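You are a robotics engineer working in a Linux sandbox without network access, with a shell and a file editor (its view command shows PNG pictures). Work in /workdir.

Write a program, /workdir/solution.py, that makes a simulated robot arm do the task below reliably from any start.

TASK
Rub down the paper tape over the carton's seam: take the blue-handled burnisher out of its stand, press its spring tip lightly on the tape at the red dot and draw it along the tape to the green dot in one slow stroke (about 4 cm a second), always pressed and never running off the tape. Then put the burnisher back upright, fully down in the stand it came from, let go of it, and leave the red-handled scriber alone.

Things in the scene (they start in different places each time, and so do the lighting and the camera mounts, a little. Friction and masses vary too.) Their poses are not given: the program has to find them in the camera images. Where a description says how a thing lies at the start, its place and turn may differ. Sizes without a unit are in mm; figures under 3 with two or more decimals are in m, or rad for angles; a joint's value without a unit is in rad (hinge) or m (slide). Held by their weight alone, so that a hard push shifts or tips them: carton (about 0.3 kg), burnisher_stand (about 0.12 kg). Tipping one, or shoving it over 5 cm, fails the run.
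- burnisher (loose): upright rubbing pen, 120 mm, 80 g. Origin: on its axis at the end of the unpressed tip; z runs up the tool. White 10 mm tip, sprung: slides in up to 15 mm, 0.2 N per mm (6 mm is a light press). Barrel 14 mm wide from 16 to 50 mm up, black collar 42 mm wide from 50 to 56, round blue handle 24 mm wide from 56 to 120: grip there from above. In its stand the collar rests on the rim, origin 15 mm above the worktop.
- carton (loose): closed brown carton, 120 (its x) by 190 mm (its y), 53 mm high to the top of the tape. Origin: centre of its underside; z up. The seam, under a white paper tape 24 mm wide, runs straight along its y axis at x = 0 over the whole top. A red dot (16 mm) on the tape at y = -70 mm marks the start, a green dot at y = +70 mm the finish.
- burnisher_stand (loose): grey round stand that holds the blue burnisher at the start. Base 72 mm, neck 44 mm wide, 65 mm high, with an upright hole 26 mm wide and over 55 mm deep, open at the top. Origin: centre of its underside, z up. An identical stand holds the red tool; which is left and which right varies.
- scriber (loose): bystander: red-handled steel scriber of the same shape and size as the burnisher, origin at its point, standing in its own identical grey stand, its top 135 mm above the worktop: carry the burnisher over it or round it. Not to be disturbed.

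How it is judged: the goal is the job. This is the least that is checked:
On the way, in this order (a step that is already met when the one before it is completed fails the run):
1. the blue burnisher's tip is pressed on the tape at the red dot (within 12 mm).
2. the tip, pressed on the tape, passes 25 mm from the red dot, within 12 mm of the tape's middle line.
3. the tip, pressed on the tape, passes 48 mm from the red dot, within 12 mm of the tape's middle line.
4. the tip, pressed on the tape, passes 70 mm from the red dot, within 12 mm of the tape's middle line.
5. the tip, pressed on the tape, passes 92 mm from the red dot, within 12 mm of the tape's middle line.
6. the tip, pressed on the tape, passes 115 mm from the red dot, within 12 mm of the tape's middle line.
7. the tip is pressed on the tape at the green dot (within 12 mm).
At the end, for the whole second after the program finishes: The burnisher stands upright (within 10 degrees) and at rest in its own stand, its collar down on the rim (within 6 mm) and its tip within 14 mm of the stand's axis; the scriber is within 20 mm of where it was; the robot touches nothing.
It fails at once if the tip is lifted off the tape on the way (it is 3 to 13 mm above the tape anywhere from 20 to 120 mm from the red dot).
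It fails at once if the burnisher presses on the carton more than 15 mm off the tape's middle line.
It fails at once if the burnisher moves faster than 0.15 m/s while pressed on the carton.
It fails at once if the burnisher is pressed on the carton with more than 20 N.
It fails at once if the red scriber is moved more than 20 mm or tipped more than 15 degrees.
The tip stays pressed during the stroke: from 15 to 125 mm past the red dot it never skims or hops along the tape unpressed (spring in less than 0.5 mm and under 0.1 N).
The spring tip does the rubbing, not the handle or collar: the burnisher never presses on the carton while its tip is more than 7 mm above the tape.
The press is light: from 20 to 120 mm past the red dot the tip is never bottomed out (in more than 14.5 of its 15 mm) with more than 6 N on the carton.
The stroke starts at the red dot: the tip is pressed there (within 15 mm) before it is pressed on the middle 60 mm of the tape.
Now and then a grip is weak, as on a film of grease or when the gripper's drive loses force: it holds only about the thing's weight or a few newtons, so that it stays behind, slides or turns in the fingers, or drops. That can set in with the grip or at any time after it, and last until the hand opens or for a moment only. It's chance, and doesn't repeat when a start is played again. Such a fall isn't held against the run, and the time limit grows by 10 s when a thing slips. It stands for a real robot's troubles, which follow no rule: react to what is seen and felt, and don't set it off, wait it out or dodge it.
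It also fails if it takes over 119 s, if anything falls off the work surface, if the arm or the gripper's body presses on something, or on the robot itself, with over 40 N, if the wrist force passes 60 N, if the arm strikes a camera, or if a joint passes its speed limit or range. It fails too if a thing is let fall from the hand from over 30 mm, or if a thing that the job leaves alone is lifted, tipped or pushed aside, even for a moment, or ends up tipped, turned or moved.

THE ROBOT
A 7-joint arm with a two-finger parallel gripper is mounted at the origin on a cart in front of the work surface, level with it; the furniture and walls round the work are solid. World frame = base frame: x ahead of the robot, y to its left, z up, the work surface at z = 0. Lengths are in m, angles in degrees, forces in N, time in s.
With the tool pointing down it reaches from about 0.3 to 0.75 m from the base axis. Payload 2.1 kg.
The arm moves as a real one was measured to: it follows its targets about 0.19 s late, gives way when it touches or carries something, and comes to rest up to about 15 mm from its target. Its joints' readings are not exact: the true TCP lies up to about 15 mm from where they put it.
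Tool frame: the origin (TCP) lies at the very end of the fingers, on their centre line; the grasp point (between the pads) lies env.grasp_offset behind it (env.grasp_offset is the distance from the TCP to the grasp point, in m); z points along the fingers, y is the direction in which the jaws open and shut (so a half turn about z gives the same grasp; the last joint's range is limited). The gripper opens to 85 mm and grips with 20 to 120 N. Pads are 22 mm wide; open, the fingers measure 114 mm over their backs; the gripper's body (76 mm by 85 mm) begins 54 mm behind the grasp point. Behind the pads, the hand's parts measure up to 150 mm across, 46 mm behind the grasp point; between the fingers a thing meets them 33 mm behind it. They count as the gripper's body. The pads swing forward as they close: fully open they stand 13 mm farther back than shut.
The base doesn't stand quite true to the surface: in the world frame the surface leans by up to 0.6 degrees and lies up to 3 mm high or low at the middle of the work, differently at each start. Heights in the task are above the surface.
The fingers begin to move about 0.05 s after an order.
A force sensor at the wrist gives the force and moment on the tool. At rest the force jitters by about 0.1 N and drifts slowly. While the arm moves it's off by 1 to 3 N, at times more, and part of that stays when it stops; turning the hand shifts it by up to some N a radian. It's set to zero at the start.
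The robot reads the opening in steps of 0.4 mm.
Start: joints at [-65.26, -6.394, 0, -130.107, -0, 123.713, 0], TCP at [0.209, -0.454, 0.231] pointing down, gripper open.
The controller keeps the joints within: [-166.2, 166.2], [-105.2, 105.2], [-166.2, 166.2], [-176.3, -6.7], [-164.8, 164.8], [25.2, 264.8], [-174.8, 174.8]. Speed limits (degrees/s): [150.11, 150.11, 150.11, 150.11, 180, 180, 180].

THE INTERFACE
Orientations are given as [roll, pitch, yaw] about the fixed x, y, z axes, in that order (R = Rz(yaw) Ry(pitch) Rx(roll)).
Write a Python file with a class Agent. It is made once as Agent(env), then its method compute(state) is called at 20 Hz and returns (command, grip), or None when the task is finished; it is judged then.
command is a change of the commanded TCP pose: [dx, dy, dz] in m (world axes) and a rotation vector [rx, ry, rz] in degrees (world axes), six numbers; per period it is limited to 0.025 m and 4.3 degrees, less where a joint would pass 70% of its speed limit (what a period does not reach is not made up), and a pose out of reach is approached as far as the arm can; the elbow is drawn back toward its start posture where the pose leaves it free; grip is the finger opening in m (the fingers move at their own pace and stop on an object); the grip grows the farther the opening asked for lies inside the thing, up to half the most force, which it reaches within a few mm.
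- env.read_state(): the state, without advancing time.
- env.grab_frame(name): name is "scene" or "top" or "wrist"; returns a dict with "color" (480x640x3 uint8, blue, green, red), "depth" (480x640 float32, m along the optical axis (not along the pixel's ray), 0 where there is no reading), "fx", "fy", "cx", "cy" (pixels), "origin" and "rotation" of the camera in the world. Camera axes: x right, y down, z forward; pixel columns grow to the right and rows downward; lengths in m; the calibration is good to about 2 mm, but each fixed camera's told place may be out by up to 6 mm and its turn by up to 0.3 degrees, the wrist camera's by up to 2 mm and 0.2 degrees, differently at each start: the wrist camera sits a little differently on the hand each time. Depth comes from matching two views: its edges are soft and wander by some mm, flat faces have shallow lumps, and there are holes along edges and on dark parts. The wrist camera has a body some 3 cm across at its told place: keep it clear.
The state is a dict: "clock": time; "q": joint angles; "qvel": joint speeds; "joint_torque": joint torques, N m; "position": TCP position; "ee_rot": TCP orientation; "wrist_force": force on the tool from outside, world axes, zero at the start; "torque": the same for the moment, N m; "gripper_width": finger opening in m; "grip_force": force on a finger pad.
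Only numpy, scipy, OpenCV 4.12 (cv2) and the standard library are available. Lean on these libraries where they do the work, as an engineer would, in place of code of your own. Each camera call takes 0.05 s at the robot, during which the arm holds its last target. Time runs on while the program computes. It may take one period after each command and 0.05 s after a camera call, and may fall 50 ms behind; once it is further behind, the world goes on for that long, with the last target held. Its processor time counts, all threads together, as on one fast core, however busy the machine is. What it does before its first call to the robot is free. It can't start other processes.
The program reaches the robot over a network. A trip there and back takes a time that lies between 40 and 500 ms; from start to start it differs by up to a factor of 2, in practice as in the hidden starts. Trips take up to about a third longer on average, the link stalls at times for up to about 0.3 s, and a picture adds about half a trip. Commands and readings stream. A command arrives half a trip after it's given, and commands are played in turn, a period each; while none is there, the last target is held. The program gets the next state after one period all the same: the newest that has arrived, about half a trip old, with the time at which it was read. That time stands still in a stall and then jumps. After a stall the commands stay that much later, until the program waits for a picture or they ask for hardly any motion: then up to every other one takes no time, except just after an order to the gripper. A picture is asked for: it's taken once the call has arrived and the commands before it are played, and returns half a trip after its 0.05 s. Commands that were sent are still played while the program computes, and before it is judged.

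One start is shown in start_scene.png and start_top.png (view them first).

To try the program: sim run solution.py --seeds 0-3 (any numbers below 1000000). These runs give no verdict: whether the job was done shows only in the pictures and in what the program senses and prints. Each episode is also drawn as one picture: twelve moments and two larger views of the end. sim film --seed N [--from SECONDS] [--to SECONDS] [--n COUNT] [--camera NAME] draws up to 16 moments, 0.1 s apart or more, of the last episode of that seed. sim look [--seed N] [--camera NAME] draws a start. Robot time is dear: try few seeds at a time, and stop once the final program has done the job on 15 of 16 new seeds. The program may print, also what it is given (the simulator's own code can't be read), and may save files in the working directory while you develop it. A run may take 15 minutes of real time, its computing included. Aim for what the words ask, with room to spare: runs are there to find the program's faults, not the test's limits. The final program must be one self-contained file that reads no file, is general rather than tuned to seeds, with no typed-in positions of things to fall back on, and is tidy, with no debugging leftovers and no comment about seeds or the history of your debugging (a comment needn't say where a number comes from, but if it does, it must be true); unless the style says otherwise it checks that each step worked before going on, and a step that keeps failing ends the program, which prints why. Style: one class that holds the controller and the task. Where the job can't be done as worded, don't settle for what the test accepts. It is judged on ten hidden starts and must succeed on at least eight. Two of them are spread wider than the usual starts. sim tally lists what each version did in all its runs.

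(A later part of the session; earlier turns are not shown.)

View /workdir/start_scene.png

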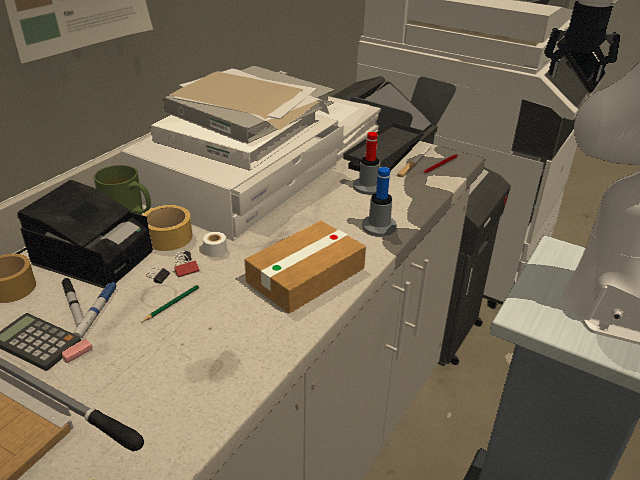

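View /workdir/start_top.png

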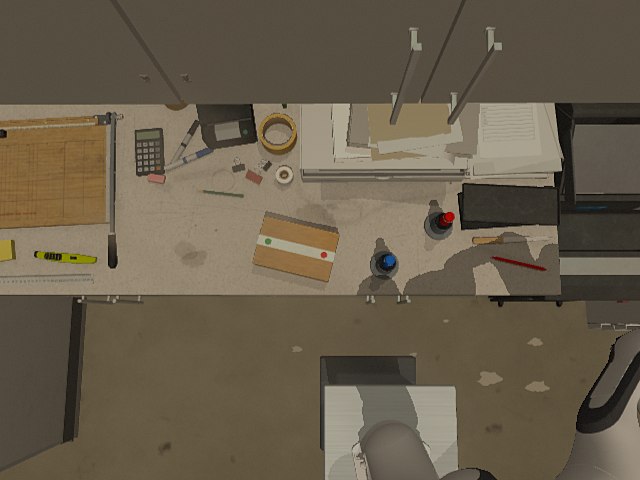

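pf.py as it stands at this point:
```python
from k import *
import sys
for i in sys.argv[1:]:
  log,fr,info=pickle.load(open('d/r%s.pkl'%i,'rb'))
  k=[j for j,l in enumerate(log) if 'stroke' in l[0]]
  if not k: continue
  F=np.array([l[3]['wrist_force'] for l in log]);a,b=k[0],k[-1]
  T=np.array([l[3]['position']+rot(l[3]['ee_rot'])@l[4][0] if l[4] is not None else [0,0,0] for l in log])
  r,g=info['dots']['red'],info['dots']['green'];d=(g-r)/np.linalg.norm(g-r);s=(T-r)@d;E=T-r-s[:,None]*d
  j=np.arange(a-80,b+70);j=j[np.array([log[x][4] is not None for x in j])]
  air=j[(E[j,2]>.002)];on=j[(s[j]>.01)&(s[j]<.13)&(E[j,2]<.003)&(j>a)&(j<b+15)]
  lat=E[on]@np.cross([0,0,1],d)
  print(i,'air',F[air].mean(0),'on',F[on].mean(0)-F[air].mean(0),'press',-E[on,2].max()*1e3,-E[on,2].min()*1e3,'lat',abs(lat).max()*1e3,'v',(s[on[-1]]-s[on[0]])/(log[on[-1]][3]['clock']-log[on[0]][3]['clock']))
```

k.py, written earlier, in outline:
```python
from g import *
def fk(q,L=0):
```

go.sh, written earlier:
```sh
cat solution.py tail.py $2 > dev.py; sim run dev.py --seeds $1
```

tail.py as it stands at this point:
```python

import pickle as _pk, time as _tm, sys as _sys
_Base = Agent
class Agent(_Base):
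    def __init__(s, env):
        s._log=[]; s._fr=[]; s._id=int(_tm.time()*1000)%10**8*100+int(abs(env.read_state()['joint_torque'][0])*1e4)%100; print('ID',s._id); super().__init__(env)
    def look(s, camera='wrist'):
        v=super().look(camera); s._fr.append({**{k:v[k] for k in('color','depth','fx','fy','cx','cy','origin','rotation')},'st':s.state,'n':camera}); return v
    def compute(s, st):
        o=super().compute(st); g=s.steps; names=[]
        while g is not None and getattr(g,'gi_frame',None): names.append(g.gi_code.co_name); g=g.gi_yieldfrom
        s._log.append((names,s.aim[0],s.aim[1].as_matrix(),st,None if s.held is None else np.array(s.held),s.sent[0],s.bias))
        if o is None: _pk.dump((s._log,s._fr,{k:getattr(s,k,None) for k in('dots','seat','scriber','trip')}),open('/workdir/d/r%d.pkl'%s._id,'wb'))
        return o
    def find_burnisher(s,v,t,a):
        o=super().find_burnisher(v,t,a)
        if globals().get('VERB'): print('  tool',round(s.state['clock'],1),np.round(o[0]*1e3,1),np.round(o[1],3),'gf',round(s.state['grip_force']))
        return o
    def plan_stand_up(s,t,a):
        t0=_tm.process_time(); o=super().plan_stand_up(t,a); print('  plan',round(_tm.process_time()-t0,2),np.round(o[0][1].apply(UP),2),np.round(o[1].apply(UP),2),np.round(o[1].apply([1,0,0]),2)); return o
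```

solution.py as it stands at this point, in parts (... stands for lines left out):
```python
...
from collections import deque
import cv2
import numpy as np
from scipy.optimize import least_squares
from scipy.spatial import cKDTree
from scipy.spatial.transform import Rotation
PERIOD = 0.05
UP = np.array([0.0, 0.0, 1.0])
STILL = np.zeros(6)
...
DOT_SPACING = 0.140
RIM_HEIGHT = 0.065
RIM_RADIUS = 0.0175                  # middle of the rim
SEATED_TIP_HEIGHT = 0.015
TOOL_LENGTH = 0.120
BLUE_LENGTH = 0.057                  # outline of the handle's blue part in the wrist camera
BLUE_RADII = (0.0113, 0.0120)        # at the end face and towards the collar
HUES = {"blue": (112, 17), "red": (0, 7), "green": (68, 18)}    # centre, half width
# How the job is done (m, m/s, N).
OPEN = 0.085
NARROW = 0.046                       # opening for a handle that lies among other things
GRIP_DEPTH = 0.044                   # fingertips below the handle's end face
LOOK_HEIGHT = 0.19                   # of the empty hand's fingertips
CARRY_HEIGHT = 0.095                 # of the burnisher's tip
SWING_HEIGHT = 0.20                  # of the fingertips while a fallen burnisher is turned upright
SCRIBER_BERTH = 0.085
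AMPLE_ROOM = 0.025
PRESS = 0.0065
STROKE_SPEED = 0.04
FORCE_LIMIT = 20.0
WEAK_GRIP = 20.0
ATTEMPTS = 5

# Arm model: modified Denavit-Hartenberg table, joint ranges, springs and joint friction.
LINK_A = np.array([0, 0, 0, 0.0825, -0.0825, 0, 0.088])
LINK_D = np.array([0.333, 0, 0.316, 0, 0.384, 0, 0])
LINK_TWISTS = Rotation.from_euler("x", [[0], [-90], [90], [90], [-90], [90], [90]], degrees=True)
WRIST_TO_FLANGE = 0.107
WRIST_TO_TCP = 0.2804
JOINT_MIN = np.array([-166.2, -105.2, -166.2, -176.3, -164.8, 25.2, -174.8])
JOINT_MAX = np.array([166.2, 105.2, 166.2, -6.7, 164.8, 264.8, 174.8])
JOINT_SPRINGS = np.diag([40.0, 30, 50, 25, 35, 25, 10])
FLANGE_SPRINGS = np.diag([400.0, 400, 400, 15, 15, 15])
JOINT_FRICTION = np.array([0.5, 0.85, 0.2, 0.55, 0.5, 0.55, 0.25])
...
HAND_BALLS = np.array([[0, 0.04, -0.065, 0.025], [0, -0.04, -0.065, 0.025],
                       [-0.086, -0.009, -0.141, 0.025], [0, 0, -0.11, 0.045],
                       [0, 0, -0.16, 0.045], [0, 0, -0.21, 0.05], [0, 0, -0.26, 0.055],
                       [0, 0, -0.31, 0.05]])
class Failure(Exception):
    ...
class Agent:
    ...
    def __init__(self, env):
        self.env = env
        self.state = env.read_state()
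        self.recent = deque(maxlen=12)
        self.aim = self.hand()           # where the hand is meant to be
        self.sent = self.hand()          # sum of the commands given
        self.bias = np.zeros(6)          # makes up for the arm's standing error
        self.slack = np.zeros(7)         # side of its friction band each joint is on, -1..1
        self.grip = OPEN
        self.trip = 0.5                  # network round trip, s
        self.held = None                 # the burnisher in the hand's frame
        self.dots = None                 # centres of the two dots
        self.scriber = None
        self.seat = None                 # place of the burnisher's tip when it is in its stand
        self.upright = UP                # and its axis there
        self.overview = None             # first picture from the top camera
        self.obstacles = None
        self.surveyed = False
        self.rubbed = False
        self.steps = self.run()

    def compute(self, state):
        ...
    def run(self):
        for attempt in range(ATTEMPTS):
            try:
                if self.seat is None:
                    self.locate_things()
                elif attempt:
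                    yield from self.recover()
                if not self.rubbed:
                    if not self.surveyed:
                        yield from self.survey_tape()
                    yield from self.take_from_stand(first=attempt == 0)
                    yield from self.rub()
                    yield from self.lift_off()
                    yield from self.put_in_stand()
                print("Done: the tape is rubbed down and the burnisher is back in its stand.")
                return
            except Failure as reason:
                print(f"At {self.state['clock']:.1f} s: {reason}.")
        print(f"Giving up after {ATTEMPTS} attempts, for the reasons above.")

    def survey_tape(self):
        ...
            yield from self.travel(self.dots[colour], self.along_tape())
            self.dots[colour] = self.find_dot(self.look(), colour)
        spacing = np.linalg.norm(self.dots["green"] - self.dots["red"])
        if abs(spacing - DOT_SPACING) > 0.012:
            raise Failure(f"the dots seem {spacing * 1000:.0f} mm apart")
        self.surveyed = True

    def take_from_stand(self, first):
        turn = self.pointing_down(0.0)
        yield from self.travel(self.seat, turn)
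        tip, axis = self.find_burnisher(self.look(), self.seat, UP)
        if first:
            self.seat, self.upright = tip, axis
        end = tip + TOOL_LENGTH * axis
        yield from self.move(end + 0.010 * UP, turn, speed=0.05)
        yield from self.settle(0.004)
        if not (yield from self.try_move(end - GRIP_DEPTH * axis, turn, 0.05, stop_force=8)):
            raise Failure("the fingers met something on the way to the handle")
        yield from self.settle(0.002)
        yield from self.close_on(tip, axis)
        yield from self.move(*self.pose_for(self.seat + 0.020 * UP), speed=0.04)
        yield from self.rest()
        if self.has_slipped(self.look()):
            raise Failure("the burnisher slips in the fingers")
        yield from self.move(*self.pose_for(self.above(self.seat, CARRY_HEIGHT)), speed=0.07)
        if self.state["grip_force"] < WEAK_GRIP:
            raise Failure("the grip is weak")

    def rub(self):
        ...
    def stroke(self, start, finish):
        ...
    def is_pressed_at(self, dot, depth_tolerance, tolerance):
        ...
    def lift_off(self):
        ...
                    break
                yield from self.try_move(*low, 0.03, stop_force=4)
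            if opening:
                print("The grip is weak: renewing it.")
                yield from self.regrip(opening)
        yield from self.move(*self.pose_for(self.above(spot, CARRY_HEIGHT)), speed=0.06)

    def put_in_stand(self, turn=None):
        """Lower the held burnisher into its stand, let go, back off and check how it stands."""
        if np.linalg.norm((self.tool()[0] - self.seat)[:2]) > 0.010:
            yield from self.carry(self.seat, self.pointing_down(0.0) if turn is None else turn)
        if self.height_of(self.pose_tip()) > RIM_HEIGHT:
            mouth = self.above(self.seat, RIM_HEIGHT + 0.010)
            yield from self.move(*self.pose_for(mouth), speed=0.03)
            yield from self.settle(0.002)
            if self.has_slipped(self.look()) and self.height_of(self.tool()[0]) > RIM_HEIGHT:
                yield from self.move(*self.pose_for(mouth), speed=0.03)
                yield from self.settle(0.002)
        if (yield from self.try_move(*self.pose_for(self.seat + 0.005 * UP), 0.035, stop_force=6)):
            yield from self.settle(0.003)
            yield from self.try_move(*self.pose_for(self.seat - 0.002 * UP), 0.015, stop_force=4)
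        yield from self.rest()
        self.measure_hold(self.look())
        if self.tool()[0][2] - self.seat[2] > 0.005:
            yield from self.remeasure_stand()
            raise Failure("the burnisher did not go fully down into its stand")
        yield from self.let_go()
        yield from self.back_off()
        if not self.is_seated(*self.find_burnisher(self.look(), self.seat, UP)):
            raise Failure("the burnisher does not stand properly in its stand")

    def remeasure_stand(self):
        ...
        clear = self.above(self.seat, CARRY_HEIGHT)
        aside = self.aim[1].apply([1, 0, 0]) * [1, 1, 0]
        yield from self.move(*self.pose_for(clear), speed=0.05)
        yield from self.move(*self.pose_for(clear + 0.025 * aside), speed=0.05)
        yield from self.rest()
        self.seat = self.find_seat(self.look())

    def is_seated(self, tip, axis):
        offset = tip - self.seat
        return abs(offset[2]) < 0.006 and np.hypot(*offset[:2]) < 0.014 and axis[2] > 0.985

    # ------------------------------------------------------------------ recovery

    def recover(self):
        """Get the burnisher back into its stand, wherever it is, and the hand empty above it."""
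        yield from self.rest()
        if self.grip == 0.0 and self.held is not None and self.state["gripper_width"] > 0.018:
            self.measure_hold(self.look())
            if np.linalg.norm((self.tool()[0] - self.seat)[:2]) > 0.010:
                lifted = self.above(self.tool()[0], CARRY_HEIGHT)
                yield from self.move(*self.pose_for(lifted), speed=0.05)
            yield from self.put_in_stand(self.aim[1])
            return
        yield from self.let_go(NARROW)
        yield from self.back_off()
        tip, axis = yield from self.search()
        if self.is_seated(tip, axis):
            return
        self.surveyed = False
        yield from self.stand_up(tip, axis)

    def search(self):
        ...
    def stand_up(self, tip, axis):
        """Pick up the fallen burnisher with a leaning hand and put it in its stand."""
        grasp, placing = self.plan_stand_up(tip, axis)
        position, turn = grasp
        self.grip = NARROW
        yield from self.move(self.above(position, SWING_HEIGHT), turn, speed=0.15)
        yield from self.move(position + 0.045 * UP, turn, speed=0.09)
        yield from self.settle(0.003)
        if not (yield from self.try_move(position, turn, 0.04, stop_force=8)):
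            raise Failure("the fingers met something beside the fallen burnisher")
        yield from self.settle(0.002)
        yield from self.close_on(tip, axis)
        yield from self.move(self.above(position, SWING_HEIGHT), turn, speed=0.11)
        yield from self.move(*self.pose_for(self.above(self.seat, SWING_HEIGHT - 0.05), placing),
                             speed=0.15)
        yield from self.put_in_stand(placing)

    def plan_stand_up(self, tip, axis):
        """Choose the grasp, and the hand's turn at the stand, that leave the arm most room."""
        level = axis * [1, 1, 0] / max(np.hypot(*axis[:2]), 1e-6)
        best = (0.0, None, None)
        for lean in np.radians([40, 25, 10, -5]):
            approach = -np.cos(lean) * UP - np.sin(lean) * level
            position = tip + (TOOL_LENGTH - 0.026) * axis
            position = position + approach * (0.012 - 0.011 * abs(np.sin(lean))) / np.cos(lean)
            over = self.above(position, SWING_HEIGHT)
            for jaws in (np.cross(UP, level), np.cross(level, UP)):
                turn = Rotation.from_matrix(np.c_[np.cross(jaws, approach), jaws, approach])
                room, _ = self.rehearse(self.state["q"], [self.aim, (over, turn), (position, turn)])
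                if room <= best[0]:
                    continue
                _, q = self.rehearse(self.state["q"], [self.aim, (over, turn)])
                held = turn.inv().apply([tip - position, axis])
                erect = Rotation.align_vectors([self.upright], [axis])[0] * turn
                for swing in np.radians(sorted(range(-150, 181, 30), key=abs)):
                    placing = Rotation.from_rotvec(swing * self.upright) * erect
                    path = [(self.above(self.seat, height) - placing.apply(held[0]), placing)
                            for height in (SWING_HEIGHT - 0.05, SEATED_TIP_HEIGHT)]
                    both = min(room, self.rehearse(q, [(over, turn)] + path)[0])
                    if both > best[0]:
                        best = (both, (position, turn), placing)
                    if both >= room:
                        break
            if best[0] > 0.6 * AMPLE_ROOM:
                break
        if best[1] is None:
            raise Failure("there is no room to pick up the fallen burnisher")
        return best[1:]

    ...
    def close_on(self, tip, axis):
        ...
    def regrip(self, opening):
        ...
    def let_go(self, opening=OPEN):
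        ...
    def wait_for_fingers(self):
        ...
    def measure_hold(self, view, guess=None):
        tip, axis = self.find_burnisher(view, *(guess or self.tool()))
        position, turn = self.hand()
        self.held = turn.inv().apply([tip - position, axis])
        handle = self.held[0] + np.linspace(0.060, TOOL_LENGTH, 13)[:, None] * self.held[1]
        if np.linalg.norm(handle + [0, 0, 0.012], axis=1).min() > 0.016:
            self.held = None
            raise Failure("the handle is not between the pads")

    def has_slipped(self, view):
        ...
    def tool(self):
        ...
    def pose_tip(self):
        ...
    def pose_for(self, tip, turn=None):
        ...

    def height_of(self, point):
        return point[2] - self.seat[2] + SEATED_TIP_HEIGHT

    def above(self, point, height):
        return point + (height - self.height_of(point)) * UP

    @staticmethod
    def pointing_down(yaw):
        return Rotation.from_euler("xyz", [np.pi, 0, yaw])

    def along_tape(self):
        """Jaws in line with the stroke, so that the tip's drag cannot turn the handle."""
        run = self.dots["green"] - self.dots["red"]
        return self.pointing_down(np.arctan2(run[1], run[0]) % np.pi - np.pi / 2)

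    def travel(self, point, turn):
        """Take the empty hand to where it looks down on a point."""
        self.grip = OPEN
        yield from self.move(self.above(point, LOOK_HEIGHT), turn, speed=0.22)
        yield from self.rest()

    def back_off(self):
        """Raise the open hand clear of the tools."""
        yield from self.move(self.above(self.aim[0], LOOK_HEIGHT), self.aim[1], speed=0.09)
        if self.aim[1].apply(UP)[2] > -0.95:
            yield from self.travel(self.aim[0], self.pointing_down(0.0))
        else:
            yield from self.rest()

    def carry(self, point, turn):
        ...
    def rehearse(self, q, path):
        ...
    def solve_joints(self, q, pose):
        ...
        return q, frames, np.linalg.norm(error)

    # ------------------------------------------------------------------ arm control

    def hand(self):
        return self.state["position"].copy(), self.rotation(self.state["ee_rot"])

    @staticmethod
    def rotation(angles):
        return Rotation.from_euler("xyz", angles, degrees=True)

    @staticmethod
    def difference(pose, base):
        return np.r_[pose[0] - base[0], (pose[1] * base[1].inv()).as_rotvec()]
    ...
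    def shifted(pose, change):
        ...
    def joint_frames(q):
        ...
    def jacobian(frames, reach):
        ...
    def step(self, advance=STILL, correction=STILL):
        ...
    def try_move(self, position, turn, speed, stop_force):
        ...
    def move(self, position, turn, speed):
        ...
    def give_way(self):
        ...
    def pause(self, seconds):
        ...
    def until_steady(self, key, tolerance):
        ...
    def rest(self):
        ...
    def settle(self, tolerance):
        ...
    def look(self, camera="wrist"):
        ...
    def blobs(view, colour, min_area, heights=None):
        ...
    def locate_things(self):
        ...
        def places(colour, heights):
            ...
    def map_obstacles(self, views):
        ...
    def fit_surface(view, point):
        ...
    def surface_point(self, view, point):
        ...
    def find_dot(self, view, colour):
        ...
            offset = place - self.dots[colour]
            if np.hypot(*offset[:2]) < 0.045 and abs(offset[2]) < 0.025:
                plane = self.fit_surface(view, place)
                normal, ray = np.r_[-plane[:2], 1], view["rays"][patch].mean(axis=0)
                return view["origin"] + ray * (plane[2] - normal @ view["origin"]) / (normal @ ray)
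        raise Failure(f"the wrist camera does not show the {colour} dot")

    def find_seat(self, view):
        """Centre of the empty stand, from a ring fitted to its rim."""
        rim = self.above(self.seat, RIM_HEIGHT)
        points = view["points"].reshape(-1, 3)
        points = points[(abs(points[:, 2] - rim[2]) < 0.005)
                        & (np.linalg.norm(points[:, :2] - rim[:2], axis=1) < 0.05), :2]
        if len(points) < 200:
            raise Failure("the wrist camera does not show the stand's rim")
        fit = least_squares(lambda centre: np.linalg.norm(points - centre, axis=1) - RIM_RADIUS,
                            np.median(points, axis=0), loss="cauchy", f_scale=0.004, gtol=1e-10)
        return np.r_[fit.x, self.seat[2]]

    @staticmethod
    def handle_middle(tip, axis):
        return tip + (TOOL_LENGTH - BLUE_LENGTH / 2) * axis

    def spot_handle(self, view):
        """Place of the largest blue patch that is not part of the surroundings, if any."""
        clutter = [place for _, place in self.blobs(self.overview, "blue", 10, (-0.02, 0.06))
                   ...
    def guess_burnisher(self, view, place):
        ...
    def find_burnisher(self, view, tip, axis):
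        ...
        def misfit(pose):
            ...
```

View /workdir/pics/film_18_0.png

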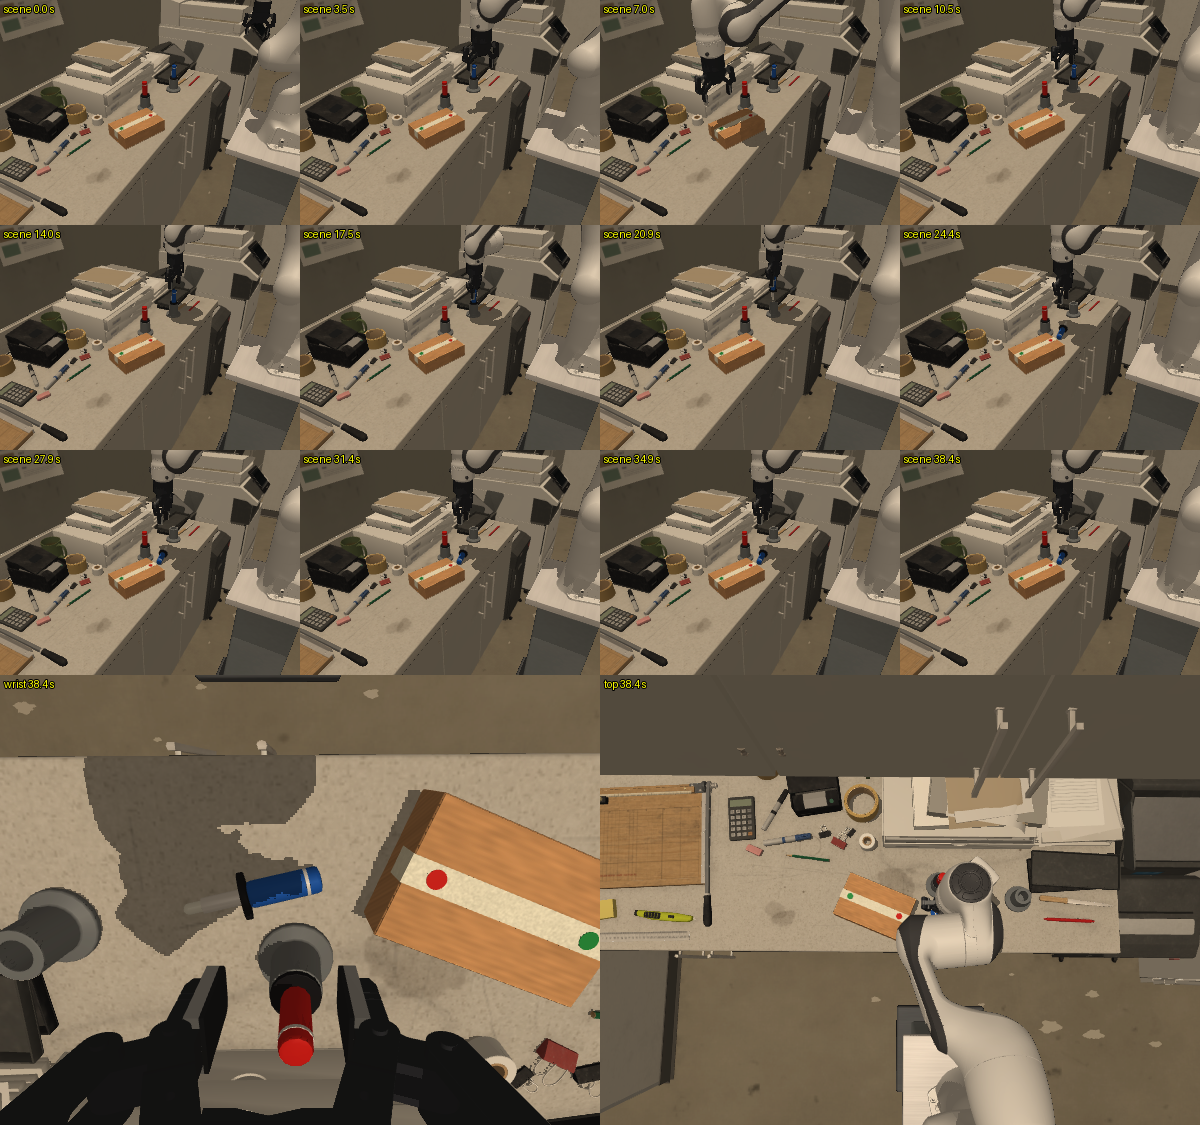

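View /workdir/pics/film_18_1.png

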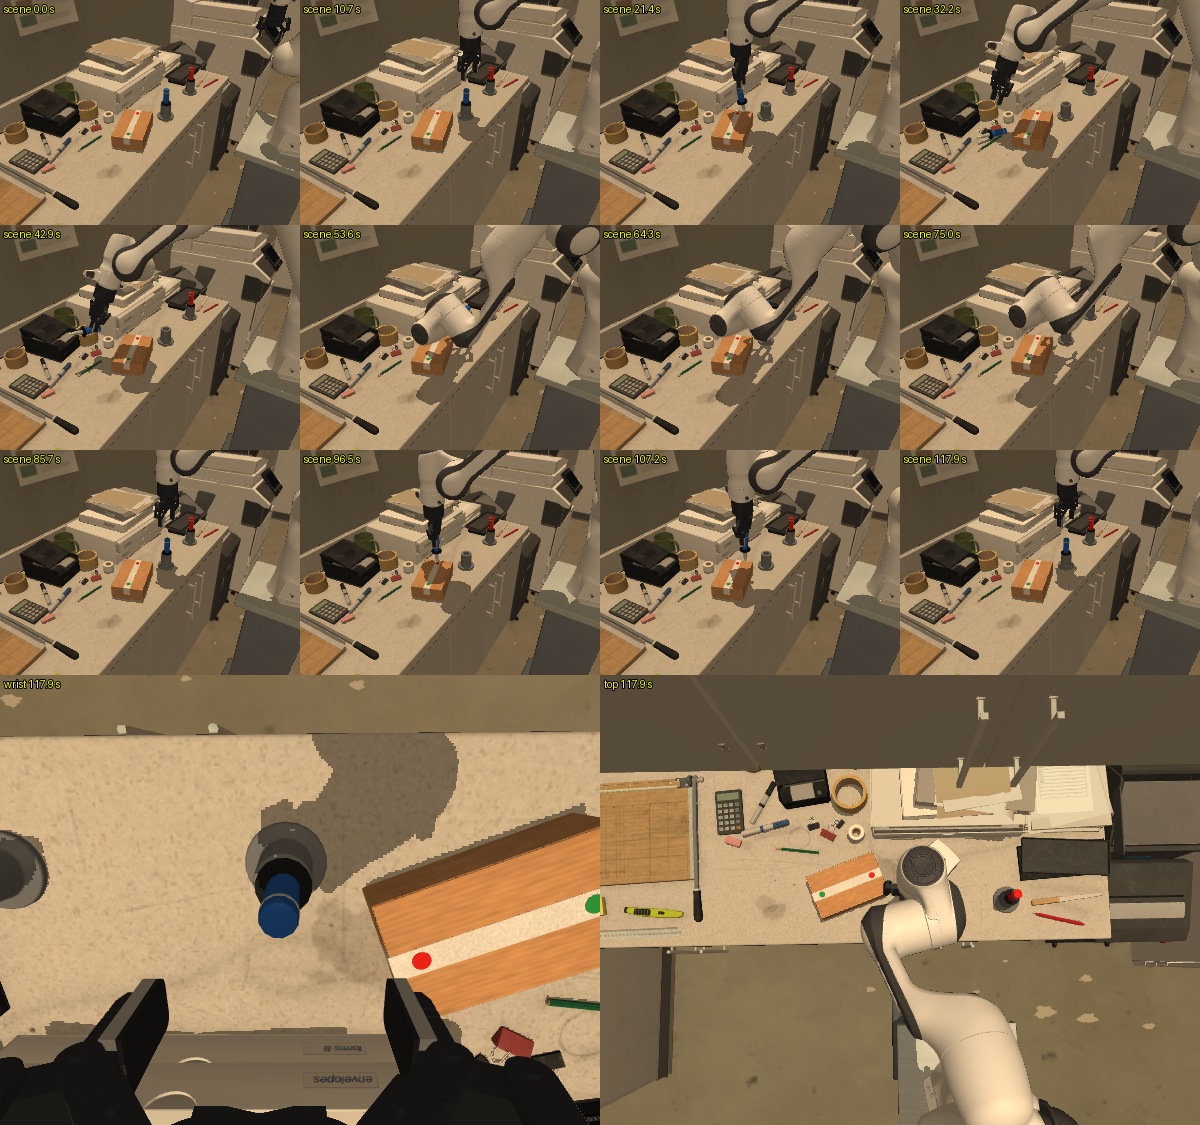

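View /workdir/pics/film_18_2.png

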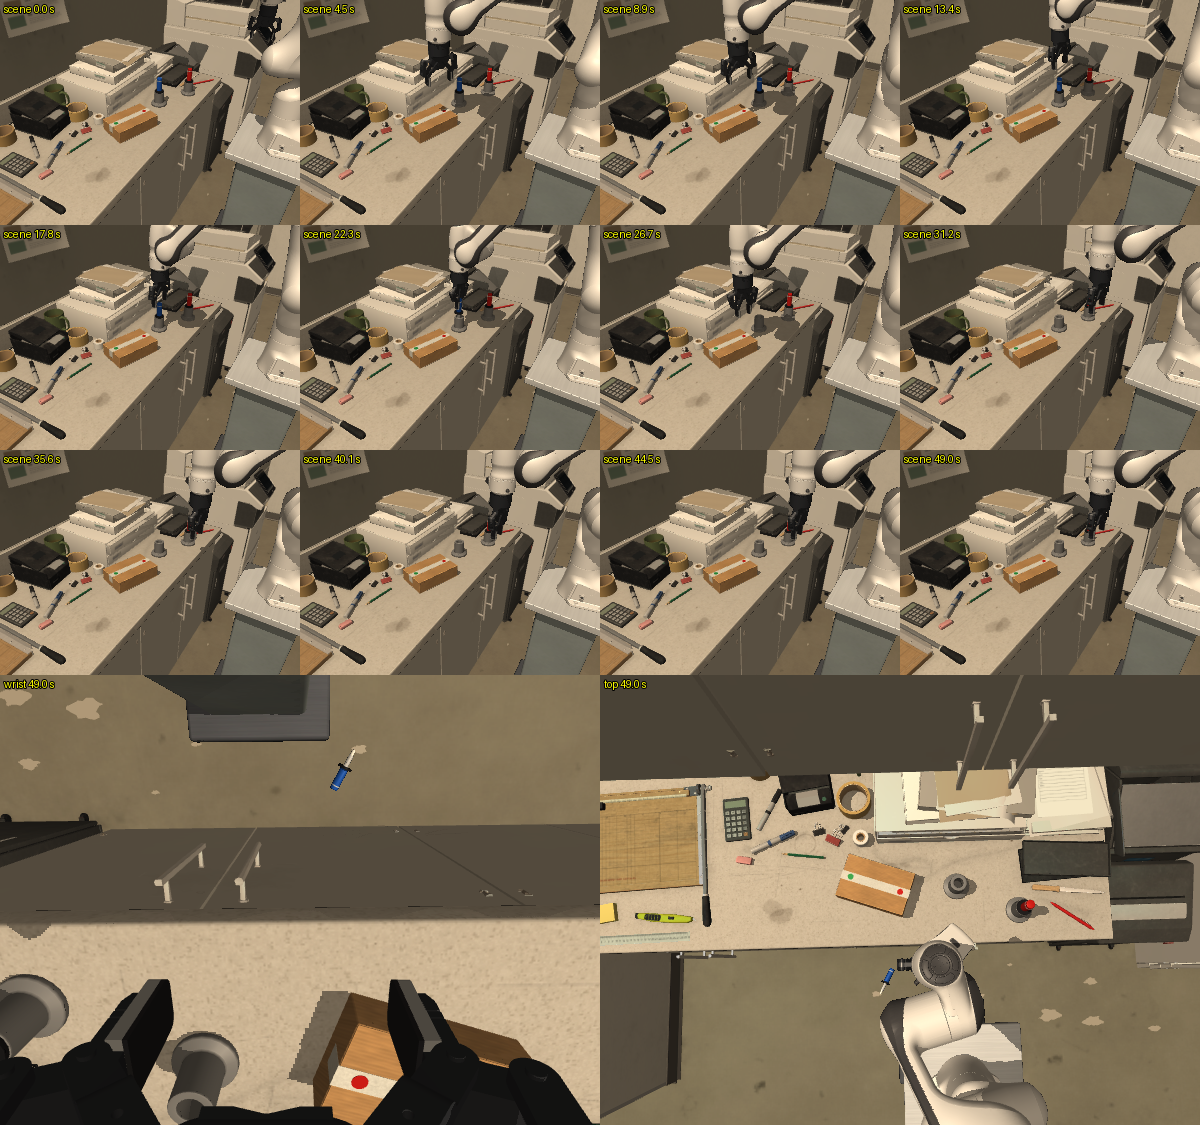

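```bash
cd /workdir; rm d/r*; sed -i "s/_pk.dump((s._log,s._fr,/_pk.dump((s._log,s._fr[:2]+s._fr[2:][-20:],/" tail.py; sh go.sh 10-21 > o.txt; grep -v drawn o.txt; python3 pf.py $(grep ID o.txt | awk '{print $2}')
```

```text
seed 10: ran (51.97 s, 0.12 s of it while the program computed)
  peaks (forces smoothed over 0.04 s; joint_speed as a share of its limit): {'wrist_N': 3.42, 'joint_speed': 0.26}
  printed:
    ID 1902581929
    Tip pressed in 6.4 mm, 1.1 mm from the dot.
    Tip pressed in 6.8 mm, 1.4 mm from the dot.
    Done: the tape is rubbed down and the burnisher is back in its stand.
seed 11: ran (63.06 s, 0.12 s of it while the program computed)
  peaks (forces smoothed over 0.04 s; joint_speed as a share of its limit): {'wrist_N': 3.23, 'joint_speed': 0.36}
  printed:
    ID 1902591703
    Tip pressed in 6.5 mm, 1.0 mm from the dot.
    Tip pressed in 7.4 mm, 0.7 mm from the dot.
    Done: the tape is rubbed down and the burnisher is back in its stand.
seed 12: ran (51.53 s, 0.06 s of it while the program computed)
  peaks (forces smoothed over 0.04 s; joint_speed as a share of its limit): {'wrist_N': 2.67, 'joint_speed': 0.35}
  printed:
    ID 1902595065
    Tip pressed in 6.5 mm, 1.1 mm from the dot.
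    Tip pressed in 7.2 mm, 2.0 mm from the dot.
    Done: the tape is rubbed down and the burnisher is back in its stand.
seed 13: ran (54.63 s, 0.13 s of it while the program computed)
  peaks (forces smoothed over 0.04 s; joint_speed as a share of its limit): {'wrist_N': 2.92, 'joint_speed': 0.34}
  printed:
    ID 1902454402
    Tip pressed in 5.2 mm, 0.5 mm from the dot.
    Tip pressed in 7.1 mm, 1.7 mm from the dot.
    Done: the tape is rubbed down and the burnisher is back in its stand.
seed 14: ran (54.34 s, 0.12 s of it while the program computed)
  peaks (forces smoothed over 0.04 s; joint_speed as a share of its limit): {'wrist_N': 2.66, 'joint_speed': 0.28}
  printed:
    ID 1921691064
    Tip pressed in 5.0 mm, 0.2 mm from the dot.
    Tip pressed in 6.8 mm, 1.8 mm from the dot.
    Done: the tape is rubbed down and the burnisher is back in its stand.
seed 15: ran (47.98 s, 0.12 s of it while the program computed)
  peaks (forces smoothed over 0.04 s; joint_speed as a share of its limit): {'wrist_N': 3.19, 'joint_speed': 0.47}
  printed:
    ID 1922475386
    Tip pressed in 6.4 mm, 1.4 mm from the dot.
    Tip pressed in 7.5 mm, 0.4 mm from the dot.
    Done: the tape is rubbed down and the burnisher is back in its stand.
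seed 16: ran (52.03 s, 0.17 s of it while the program computed)
  peaks (forces smoothed over 0.04 s; joint_speed as a share of its limit): {'wrist_N': 3.22, 'joint_speed': 0.3}
  printed:
    ID 1923746099
    Tip pressed in 6.6 mm, 1.7 mm from the dot.
    Tip pressed in 7.1 mm, 3.2 mm from the dot.
    Done: the tape is rubbed down and the burnisher is back in its stand.
seed 17: ran (52.31 s, 0.17 s of it while the program computed)
  peaks (forces smoothed over 0.04 s; joint_speed as a share of its limit): {'wrist_N': 3.35, 'joint_speed': 0.29}
  printed:
    ID 1926488989
    Tip pressed in 6.3 mm, 1.2 mm from the dot.
    Tip pressed in 7.3 mm, 1.7 mm from the dot.
    Done: the tape is rubbed down and the burnisher is back in its stand.
seed 18: ran (76.53 s, 0.17 s of it while the program computed)
  peaks (forces smoothed over 0.04 s; joint_speed as a share of its limit): {'wrist_N': 3.64, 'joint_speed': 0.39}
  printed:
    ID 1939918494
    At 24.2 s: the burnisher slips in the fingers.
    Tip pressed in 6.0 mm, 0.5 mm from the dot.
    Tip pressed in 7.4 mm, 0.5 mm from the dot.
    Done: the tape is rubbed down and the burnisher is back in its stand.
seed 19: ran (56.7 s, 0.12 s of it while the program computed)
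  peaks (forces smoothed over 0.04 s; joint_speed as a share of its limit): {'wrist_N': 4.17, 'joint_speed': 0.37}
  printed:
    ID 1940111347
    Tip pressed in 5.1 mm, 0.7 mm from the dot.
    Tip pressed in 7.6 mm, 0.9 mm from the dot.
    Done: the tape is rubbed down and the burnisher is back in its stand.
seed 20: ran (63.55 s, 0.07 s of it while the program computed)
  peaks (forces smoothed over 0.04 s; joint_speed as a share of its limit): {'wrist_N': 3.4, 'joint_speed': 0.26}
  printed:
    ID 1941923852
    At 18.4 s: the burnisher slips in the fingers.
    Tip pressed in 6.4 mm, 1.2 mm from the dot.
    Tip pressed in 7.0 mm, 1.1 mm from the dot.
    Done: the tape is rubbed down and the burnisher is back in its stand.
seed 21: ran (48.26 s, 0.15 s of it while the program computed)
  peaks (forces smoothed over 0.04 s; joint_speed as a share of its limit): {'wrist_N': 2.41, 'joint_speed': 0.39}
  printed:
    ID 1943932701
    Tip pressed in 5.4 mm, 0.7 mm from the dot.
    Tip pressed in 7.3 mm, 0.6 mm from the dot.
    Done: the tape is rubbed down and the burnisher is back in its stand.
12 run
1902581929 air [ 0.1499 -0.3337 -0.7765] on [-0.0526 -0.65    0.9619] press 5.501140387058951 6.441901855089258 lat 1.8950734003494185 v 0.03861707650601604
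1902591703 air [ 0.1211 -0.0452 -0.7936] on [-0.1974 -0.5248  1.0052] press 5.463602158099856 6.796262810681309 lat 0.6953970489846084 v 0.038940249119524886
1902595065 air [-0.044   0.0196 -0.8596] on [-0.2129 -0.6471  1.0874] press 5.198154246817082 6.407081561831029 lat 0.4682115129264554 v 0.03727697932268243
1902454402 air [ 0.2172 -0.1591 -0.7999] on [-0.0608 -0.8275  1.0662] press 4.051901938219073 5.937211116018734 lat 1.343212269701326 v 0.038843915611045034
1921691064 air [ 0.0451  0.1109 -1.0446] on [ 0.1475 -0.6631  1.1097] press 4.425594498323876 6.445064606772483 lat 1.7493717038990388 v 0.03945427592665415
1922475386 air [-0.2005  0.097  -0.6701] on [-0.3301 -0.6453  1.0691] press 5.402512956606466 6.576878367226265 lat 0.9812892632449133 v 0.03866972631359137
1923746099 air [ 0.3593  0.3699 -0.9439] on [ 0.0693 -0.6098  1.0648] press 5.154158917417061 6.350483176574565 lat 0.6247822791926478 v 0.03907728633751302
1926488989 air [-0.1537 -0.2158 -0.7702] on [-0.0366 -0.3808  1.0123] press 5.165534798908977 6.461216562771302 lat 0.7936606088823142 v 0.03802168412133623
1939918494 air [-0.0026 -0.3594 -0.9247] on [-0.1947 -0.7608  1.1575] press 5.706725143488029 6.290585023952069 lat 0.748511808366602 v 0.03965965051026155
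1940111347 air [-0.0032  0.1396 -0.978 ] on [-0.2126 -0.5857  1.0002] press 3.6549692940430227 5.8825133667337335 lat 1.5585653166932172 v 0.03952465416152323
1941923852 air [-0.4409 -0.3398 -0.7313] on [ 0.0164 -0.6841  1.0004] press 4.873514078142456 6.219202613988128 lat 0.8132384255515179 v 0.040042001624933814
1943932701 air [-0.1771  0.1739 -0.7265] on [-0.1372 -0.709   0.8545] press 4.35535024840698 6.331052733934596 lat 0.8631540075923125 v 0.03942748863165088
```

```bash
cd /workdir; cat > v.py <<'E'
from k import *
for i in ('1939918494','1941923852'):
  log,fr,info=pickle.load(open('d/r%s.pkl'%i,'rb'));last=None
  for l in log:
    k=(None if l[4] is None else tuple(np.round(l[4][0]*1e3)),round(l[3]['grip_force']/4)*4)
    if k!=last and l[3]['clock']<45: print(i,round(l[3]['clock'],2),l[0][1:3],None if k[0] is None else np.array(k[0]),k[1],round(l[3]['gripper_width']*1e3,1),l[3]['position'][2].round(3))
    last=k
E
python3 v.py
python3 - <<'E'
s=open('/workdir/solution.py').read()
def rep(a,b):
    global s
    assert s.count(a)==1,a
    s=s.replace(a,b)
rep("PRESS = 0.0065","PRESS = 0.007")
a=s.index("    def put_in_stand"); b=s.index("    def is_seated")
s=s[:a]+'''    def put_in_stand(self, turn):
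        """Lower the held burnisher into its stand, let go, back off and check how it stands."""
        if not self.seat_trusted and self.height_of(self.pose_tip()) > RIM_HEIGHT:
            yield from self.measure_stand(turn)
        if np.linalg.norm((self.pose_tip() - self.seat)[:2]) > 0.010:
            yield from self.carry(self.seat, turn)
        mouth = self.above(self.seat, RIM_HEIGHT + 0.010)
        for _ in range(2):
            if self.height_of(self.pose_tip()) > RIM_HEIGHT - 0.005:
                yield from self.move(*self.pose_for(mouth), speed=0.03)
                yield from self.settle(0.002)
                if not self.has_slipped(self.look()):
                    break
        if (yield from self.try_move(*self.pose_for(self.seat + 0.005 * UP), 0.035, stop_force=5)):
            yield from self.settle(0.003)
            yield from self.try_move(*self.pose_for(self.seat - 0.002 * UP), 0.015, stop_force=4)
        yield from self.rest()
        self.measure_hold(self.look())
        if self.tool()[0][2] - self.seat[2] > 0.005:
            yield from self.move(*self.pose_for(self.above(self.seat, CARRY_HEIGHT)), speed=0.05)
            self.seat_trusted = False
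            raise Failure("the burnisher did not go fully down into its stand")
        yield from self.let_go(NARROW if self.is_leaning() else OPEN)
        yield from self.move(self.aim[0] - self.aim[1].apply(BACK_OFF * UP), self.aim[1], speed=0.08)
        yield from self.rest()
        if not self.is_seated(*self.find_burnisher(self.look(), self.seat, UP)):
            raise Failure("the burnisher does not stand properly in its stand")
        if self.is_leaning():
            yield from self.rise()

    def measure_stand(self, turn):
        """Measure the empty stand, with the hand turned as it will be when it gets there."""
        yield from self.move(*self.pose_for(self.viewpoint(turn), turn), speed=0.13)
        yield from self.rest()
        self.seat = self.find_seat(self.look())
        self.seat_trusted = not self.is_leaning()

    def viewpoint(self, turn):
        """Where to hold the tip so that neither tool nor fingers hide the stand's rim."""
        offset = turn.apply([0, -0.045, -BACK_OFF]) * [1, 1, 0]
        return self.above(self.seat, CARRY_HEIGHT) + offset

'''+s[b:]
rep("yield from self.put_in_stand()","yield from self.put_in_stand(self.pointing_down(0.0))")
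rep("SCRIBER_BERTH = 0.085","BACK_OFF = 0.085\nSCRIBER_BERTH = 0.085")
rep("        self.surveyed = False\n        self.rubbed","        self.seat_trusted = False        # measured from close by, with the hand pointing down\n        self.surveyed = False\n        self.rubbed")
rep("take_from_stand(first=attempt == 0)","take_from_stand()")
rep("def take_from_stand(self, first):","def take_from_stand(self):")
rep("""        if first:
            self.seat, self.upright = tip, axis
""","""        if not self.seat_trusted:
            self.seat, self.upright, self.seat_trusted = tip, axis, True
""")
rep("""        yield from self.back_off()
        tip, axis = yield from self.search()""","""        yield from self.rise()
        yield from self.rest()
        tip, axis = yield from self.search()""")
rep("        self.surveyed = False\n        yield from self.stand_up","        self.surveyed = self.seat_trusted = False\n        yield from self.stand_up")
rep("""        yield from self.move(*self.pose_for(self.above(self.seat, SWING_HEIGHT - 0.05), placing),
                             speed=0.15)
""","""        swung = self.above(self.viewpoint(placing), SWING_HEIGHT - 0.05)
        yield from self.move(*self.pose_for(swung, placing), speed=0.15)
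""")
rep("""                    path = [(self.above(self.seat, height) - placing.apply(held[0]), placing)
                            for height in (SWING_HEIGHT - 0.05, SEATED_TIP_HEIGHT)]
""","""                    view = self.viewpoint(placing)
                    tips = [self.above(view, SWING_HEIGHT - 0.05), view,
                            self.above(self.seat, CARRY_HEIGHT), self.seat,
                            self.seat - placing.apply(BACK_OFF * UP)]
                    path = [(point - placing.apply(held), placing) for point in tips]
""")
rep("held = turn.inv().apply([tip - position, axis])\n                erect","held = turn.inv().apply(tip - position)\n                erect")
a=s.index("    def back_off"); b=s.index("    def carry")
s=s[:a]+'''    def is_leaning(self):
        return self.aim[1].apply(UP)[2] > -0.9

    def rise(self):
        """Raise the empty hand clear of the tools and point it down."""
        yield from self.move(self.above(self.aim[0], LOOK_HEIGHT), self.aim[1], speed=0.09)
        if self.is_leaning():
            yield from self.move(self.aim[0], self.pointing_down(0.0), speed=0.1)

'''+s[b:]
a=s.index("    def find_seat"); b=s.index("    @staticmethod\n    def handle_middle")
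s=s[:a]+'''    def find_seat(self, view):
        """The tip's place in the empty stand, from the outline of the stand's rim."""
        rim = self.above(self.seat, RIM_HEIGHT)
        points = view["points"].reshape(-1, 3)
        points = points[(abs(points[:, 2] - rim[2]) < 0.015)
                        & (np.linalg.norm(points[:, :2] - rim[:2], axis=1) < 0.042)].astype(float)
        if len(points) < 300:
            raise Failure("the wrist camera does not show the stand's rim")
        top = points[points[:, 2] > np.percentile(points[:, 2], 90) - 0.0025]
        fit = least_squares(lambda centre: np.linalg.norm(top[:, :2] - centre, axis=1) - RIM_RADIUS,
                            np.median(top[:, :2], axis=0), loss="cauchy", f_scale=0.004, gtol=1e-10)
        return np.r_[fit.x, np.median(top[:, 2]) - RIM_HEIGHT + SEATED_TIP_HEIGHT]

'''+s[b:]
open('/workdir/solution.py','w').write(s)
E
cat >> tail.py <<'E'
    def find_seat(s,v):
        o=super().find_seat(v); print('  seat',np.round(o*1e3,1),'was',np.round(s.seat*1e3,1)); return o
E
cat > i2.py <<'E'
VERB=1
_l=Agent.lift_off
def lift_off(s):
    yield from s.regrip(.032); print('regrip1',np.round(s.held,3).tolist())
    yield from s.move(*s.pose_for(s.dots['green']-PRESS*UP),speed=.02); yield from s.rest()
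    yield from s.regrip(.040); print('regrip2',np.round(s.held,3).tolist())
    yield from _l(s); s.seat_trusted=False
Agent.lift_off=lift_off
E
sh go.sh 22-24 i2.py
```

```text
1939918494 0.0 ['survey_tape', 'travel'] None 0 85.4 0.23
1939918494 21.86 ['take_from_stand', 'close_on'] None 60 22.6 0.098
1939918494 22.01 ['take_from_stand', 'move'] [-1. -1. 76.] 60 22.6 0.098
1939918494 22.57 ['take_from_stand', 'move'] [-1. -1. 76.] 4 23.8 0.098
1939918494 23.73 ['recover', 'rest'] [-4. -1. 97.] 4 23.8 0.119
1939918494 27.67 ['recover', 'put_in_stand'] None 4 23.8 0.118
1939918494 28.56 ['recover', 'put_in_stand'] None 0 28.5 0.118
1939918494 37.19 ['take_from_stand', 'close_on'] None 4 23.8 0.097
1939918494 37.27 ['take_from_stand', 'close_on'] None 60 22.6 0.098
1939918494 37.48 ['take_from_stand', 'move'] [-0. -1. 76.] 60 22.6 0.098
1941923852 0.0 ['survey_tape', 'travel'] None 0 85.4 0.23
1941923852 16.2 ['take_from_stand', 'close_on'] None 4 23.8 0.1
1941923852 16.24 ['take_from_stand', 'close_on'] None 60 22.6 0.1
1941923852 16.41 ['take_from_stand', 'move'] [ 1. -1. 76.] 60 22.6 0.1
1941923852 16.88 ['take_from_stand', 'move'] [ 1. -1. 76.] 4 23.8 0.1
1941923852 18.05 ['recover', 'rest'] [-1. -1. 97.] 4 23.8 0.121
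1941923852 21.99 ['recover', 'put_in_stand'] [-1. -1. 97.] 8 23.8 0.122
1941923852 22.27 ['recover', 'put_in_stand'] None 8 23.8 0.121
1941923852 22.71 ['recover', 'put_in_stand'] None 4 23.8 0.121
1941923852 22.95 ['recover', 'put_in_stand'] None 0 27.3 0.121
1941923852 32.09 ['take_from_stand', 'close_on'] None 60 22.6 0.101
1941923852 32.3 ['take_from_stand', 'move'] [ 0. -1. 77.] 60 22.6 0.101
1941923852 34.35 ['take_from_stand', 'move'] [ 1. -1. 77.] 60 22.6 0.121
1941923852 41.41 ['rub', 'stroke'] [ 1. -0. 77.] 60 22.6 0.13
seed 22: ran (78.1 s, 0.13 s of it while the program computed)
  peaks (forces smoothed over 0.04 s; joint_speed as a share of its limit): {'wrist_N': 2.31, 'joint_speed': 0.26}
  printed:
    ID 1978876351
      tool 12.5 [421.6 -81.7  18.9] [-0.015  0.02   1.   ] gf 0
      tool 18.9 [420.2 -79.1  18.6] [-0.01   0.002  1.   ] gf 17
      tool 21.0 [423.5 -80.1  39.8] [-0.022  0.015  1.   ] gf 17
    At 21.0 s: the burnisher slips in the fingers.
      tool 22.0 [423.6 -80.2  39.8] [-0.023  0.016  1.   ] gf 17
      tool 25.0 [420.4 -80.4  18.4] [-0.008  0.015  1.   ] gf 17
      tool 28.7 [422.  -83.3  18.9] [-0.015  0.021  1.   ] gf 0
      tool 30.6 [422.2 -83.5  19.1] [-0.018  0.017  1.   ] gf 0
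      tool 36.8 [420.5 -82.   18.6] [-0.009  0.002  1.   ] gf 59
      tool 38.6 [423.1 -82.2  40.2] [-0.024  0.013  1.   ] gf 59
      tool 43.9 [564.8 113.2  60.5] [-0.013  0.02   1.   ] gf 59
      tool 48.3 [565.5 116.1  49.1] [-0.016  0.019  1.   ] gf 59
    Tip pressed in 6.4 mm, 0.7 mm from the dot.
      tool 53.7 [550.  256.3  48.1] [-0.024  0.015  1.   ] gf 59
    Tip pressed in 7.5 mm, 0.2 mm from the dot.
      tool 55.1 [550.  257.1  49.8] [-0.039  0.017  0.999] gf 59
    regrip1 [[0.0, -0.001, 0.074], [-0.025, -0.004, -1.0]]
      tool 57.7 [549.8 257.8  49.8] [-0.04   0.01   0.999] gf 21
    regrip2 [[0.001, -0.001, 0.072], [-0.043, -0.001, -0.999]]
      tool 59.5 [549.5 258.3  58.9] [-0.027  0.014  1.   ] gf 21
      seat [421.3 -79.2  19.4] was [421.6 -81.7  18.9]
      tool 68.8 [421.6 -79.   80.4] [-0.018  0.019  1.   ] gf 21
      tool 72.9 [421.4 -79.6  18.5] [-0.016  0.019  1.   ] gf 21
      tool 76.6 [422.7 -82.2  19.1] [-0.019  0.02   1.   ] gf 0
    Done: the tape is rubbed down and the burnisher is back in its stand.
seed 23: ran (55.3 s, 0.12 s of it while the program computed)
  peaks (forces smoothed over 0.04 s; joint_speed as a share of its limit): {'wrist_N': 2.39, 'joint_speed': 0.46}
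  printed:
    ID 1978831953
      tool 12.5 [526.  100.1  26. ] [-0.023  0.016  1.   ] gf 0
      tool 18.8 [524.7 102.3  25.5] [-0.026  0.002  1.   ] gf 59
      tool 20.5 [528.6 102.2  46. ] [-0.026  0.008  1.   ] gf 59
      tool 24.9 [468.9 251.9  66.8] [-0.019  0.014  1.   ] gf 59
      tool 26.8 [468.2 251.5  54.7] [-0.015  0.015  1.   ] gf 59
    Tip pressed in 6.3 mm, 1.5 mm from the dot.
      tool 32.0 [514.1 385.   53.8] [-0.019  0.01   1.   ] gf 59
    Tip pressed in 7.9 mm, 0.9 mm from the dot.
      tool 33.2 [513.8 385.5  54.4] [ 0.014 -0.002  1.   ] gf 59
    regrip1 [[-0.003, -0.001, 0.077], [0.015, 0.002, -1.0]]
      tool 35.8 [514.9 386.3  55.2] [ 0.037 -0.009  0.999] gf 59
    regrip2 [[-0.005, -0.002, 0.075], [0.077, 0.007, -0.997]]
      tool 37.8 [514.5 387.   62.7] [0.015 0.01  1.   ] gf 27
      seat [524.9 103.1  26.7] was [526.  100.1  26. ]
      tool 46.6 [525.2 103.6  86.4] [-0.02   0.013  1.   ] gf 27
      tool 50.6 [523.3 102.6  25.6] [-0.017  0.014  1.   ] gf 27
      tool 53.8 [525.5 101.2  26.1] [-0.015  0.013  1.   ] gf 0
    Done: the tape is rubbed down and the burnisher is back in its stand.
seed 24: ran (57.95 s, 0.16 s of it while the program computed)
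  peaks (forces smoothed over 0.04 s; joint_speed as a share of its limit): {'wrist_N': 2.49, 'joint_speed': 0.28}
  printed:
    ID 1978843446
      tool 12.7 [ 427.1 -150.1   17.1] [-0.026  0.015  1.   ] gf 0
      tool 18.9 [ 425.2 -148.2   16.9] [-0.019  0.001  1.   ] gf 59
      tool 20.6 [ 429.9 -145.9   37.2] [-0.036  0.007  0.999] gf 59
      tool 27.0 [535.7 201.6  62.5] [-0.027  0.021  0.999] gf 59
      tool 29.9 [536.1 202.   51.4] [-0.025  0.012  1.   ] gf 59
    Tip pressed in 6.7 mm, 1.4 mm from the dot.
      tool 34.9 [537.1 344.6  52.3] [-0.031  0.012  0.999] gf 59
    Tip pressed in 7.8 mm, 0.3 mm from the dot.
      tool 36.1 [537.1 344.4  53.7] [-0.026  0.012  1.   ] gf 59
    regrip1 [[-0.001, 0.001, 0.075], [-0.013, -0.0, -1.0]]
      tool 38.3 [536.6 344.3  54.1] [0.    0.009 1.   ] gf 59
    regrip2 [[-0.002, 0.0, 0.074], [0.017, 0.007, -1.0]]
      tool 40.2 [537.1 345.7  61.4] [-0.021  0.009  1.   ] gf 59
      seat [ 426.  -147.7   17.8] was [ 427.1 -150.1   17.1]
      tool 49.0 [ 425.6 -148.2   78.1] [-0.022  0.015  1.   ] gf 59
      tool 53.2 [ 426.  -146.6   16.9] [-0.028  0.015  1.   ] gf 60
      tool 56.5 [ 427.  -149.4   17.2] [-0.025  0.015  1.   ] gf 0
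    Done: the tape is rubbed down and the burnisher is back in its stand.
seed 22 drawn, picture: /workdir/pics/film_33_22.png
seed 23 drawn, picture: /workdir/pics/film_33_23.png
seed 24 drawn, picture: /workdir/pics/film_33_24.png
3 run
```

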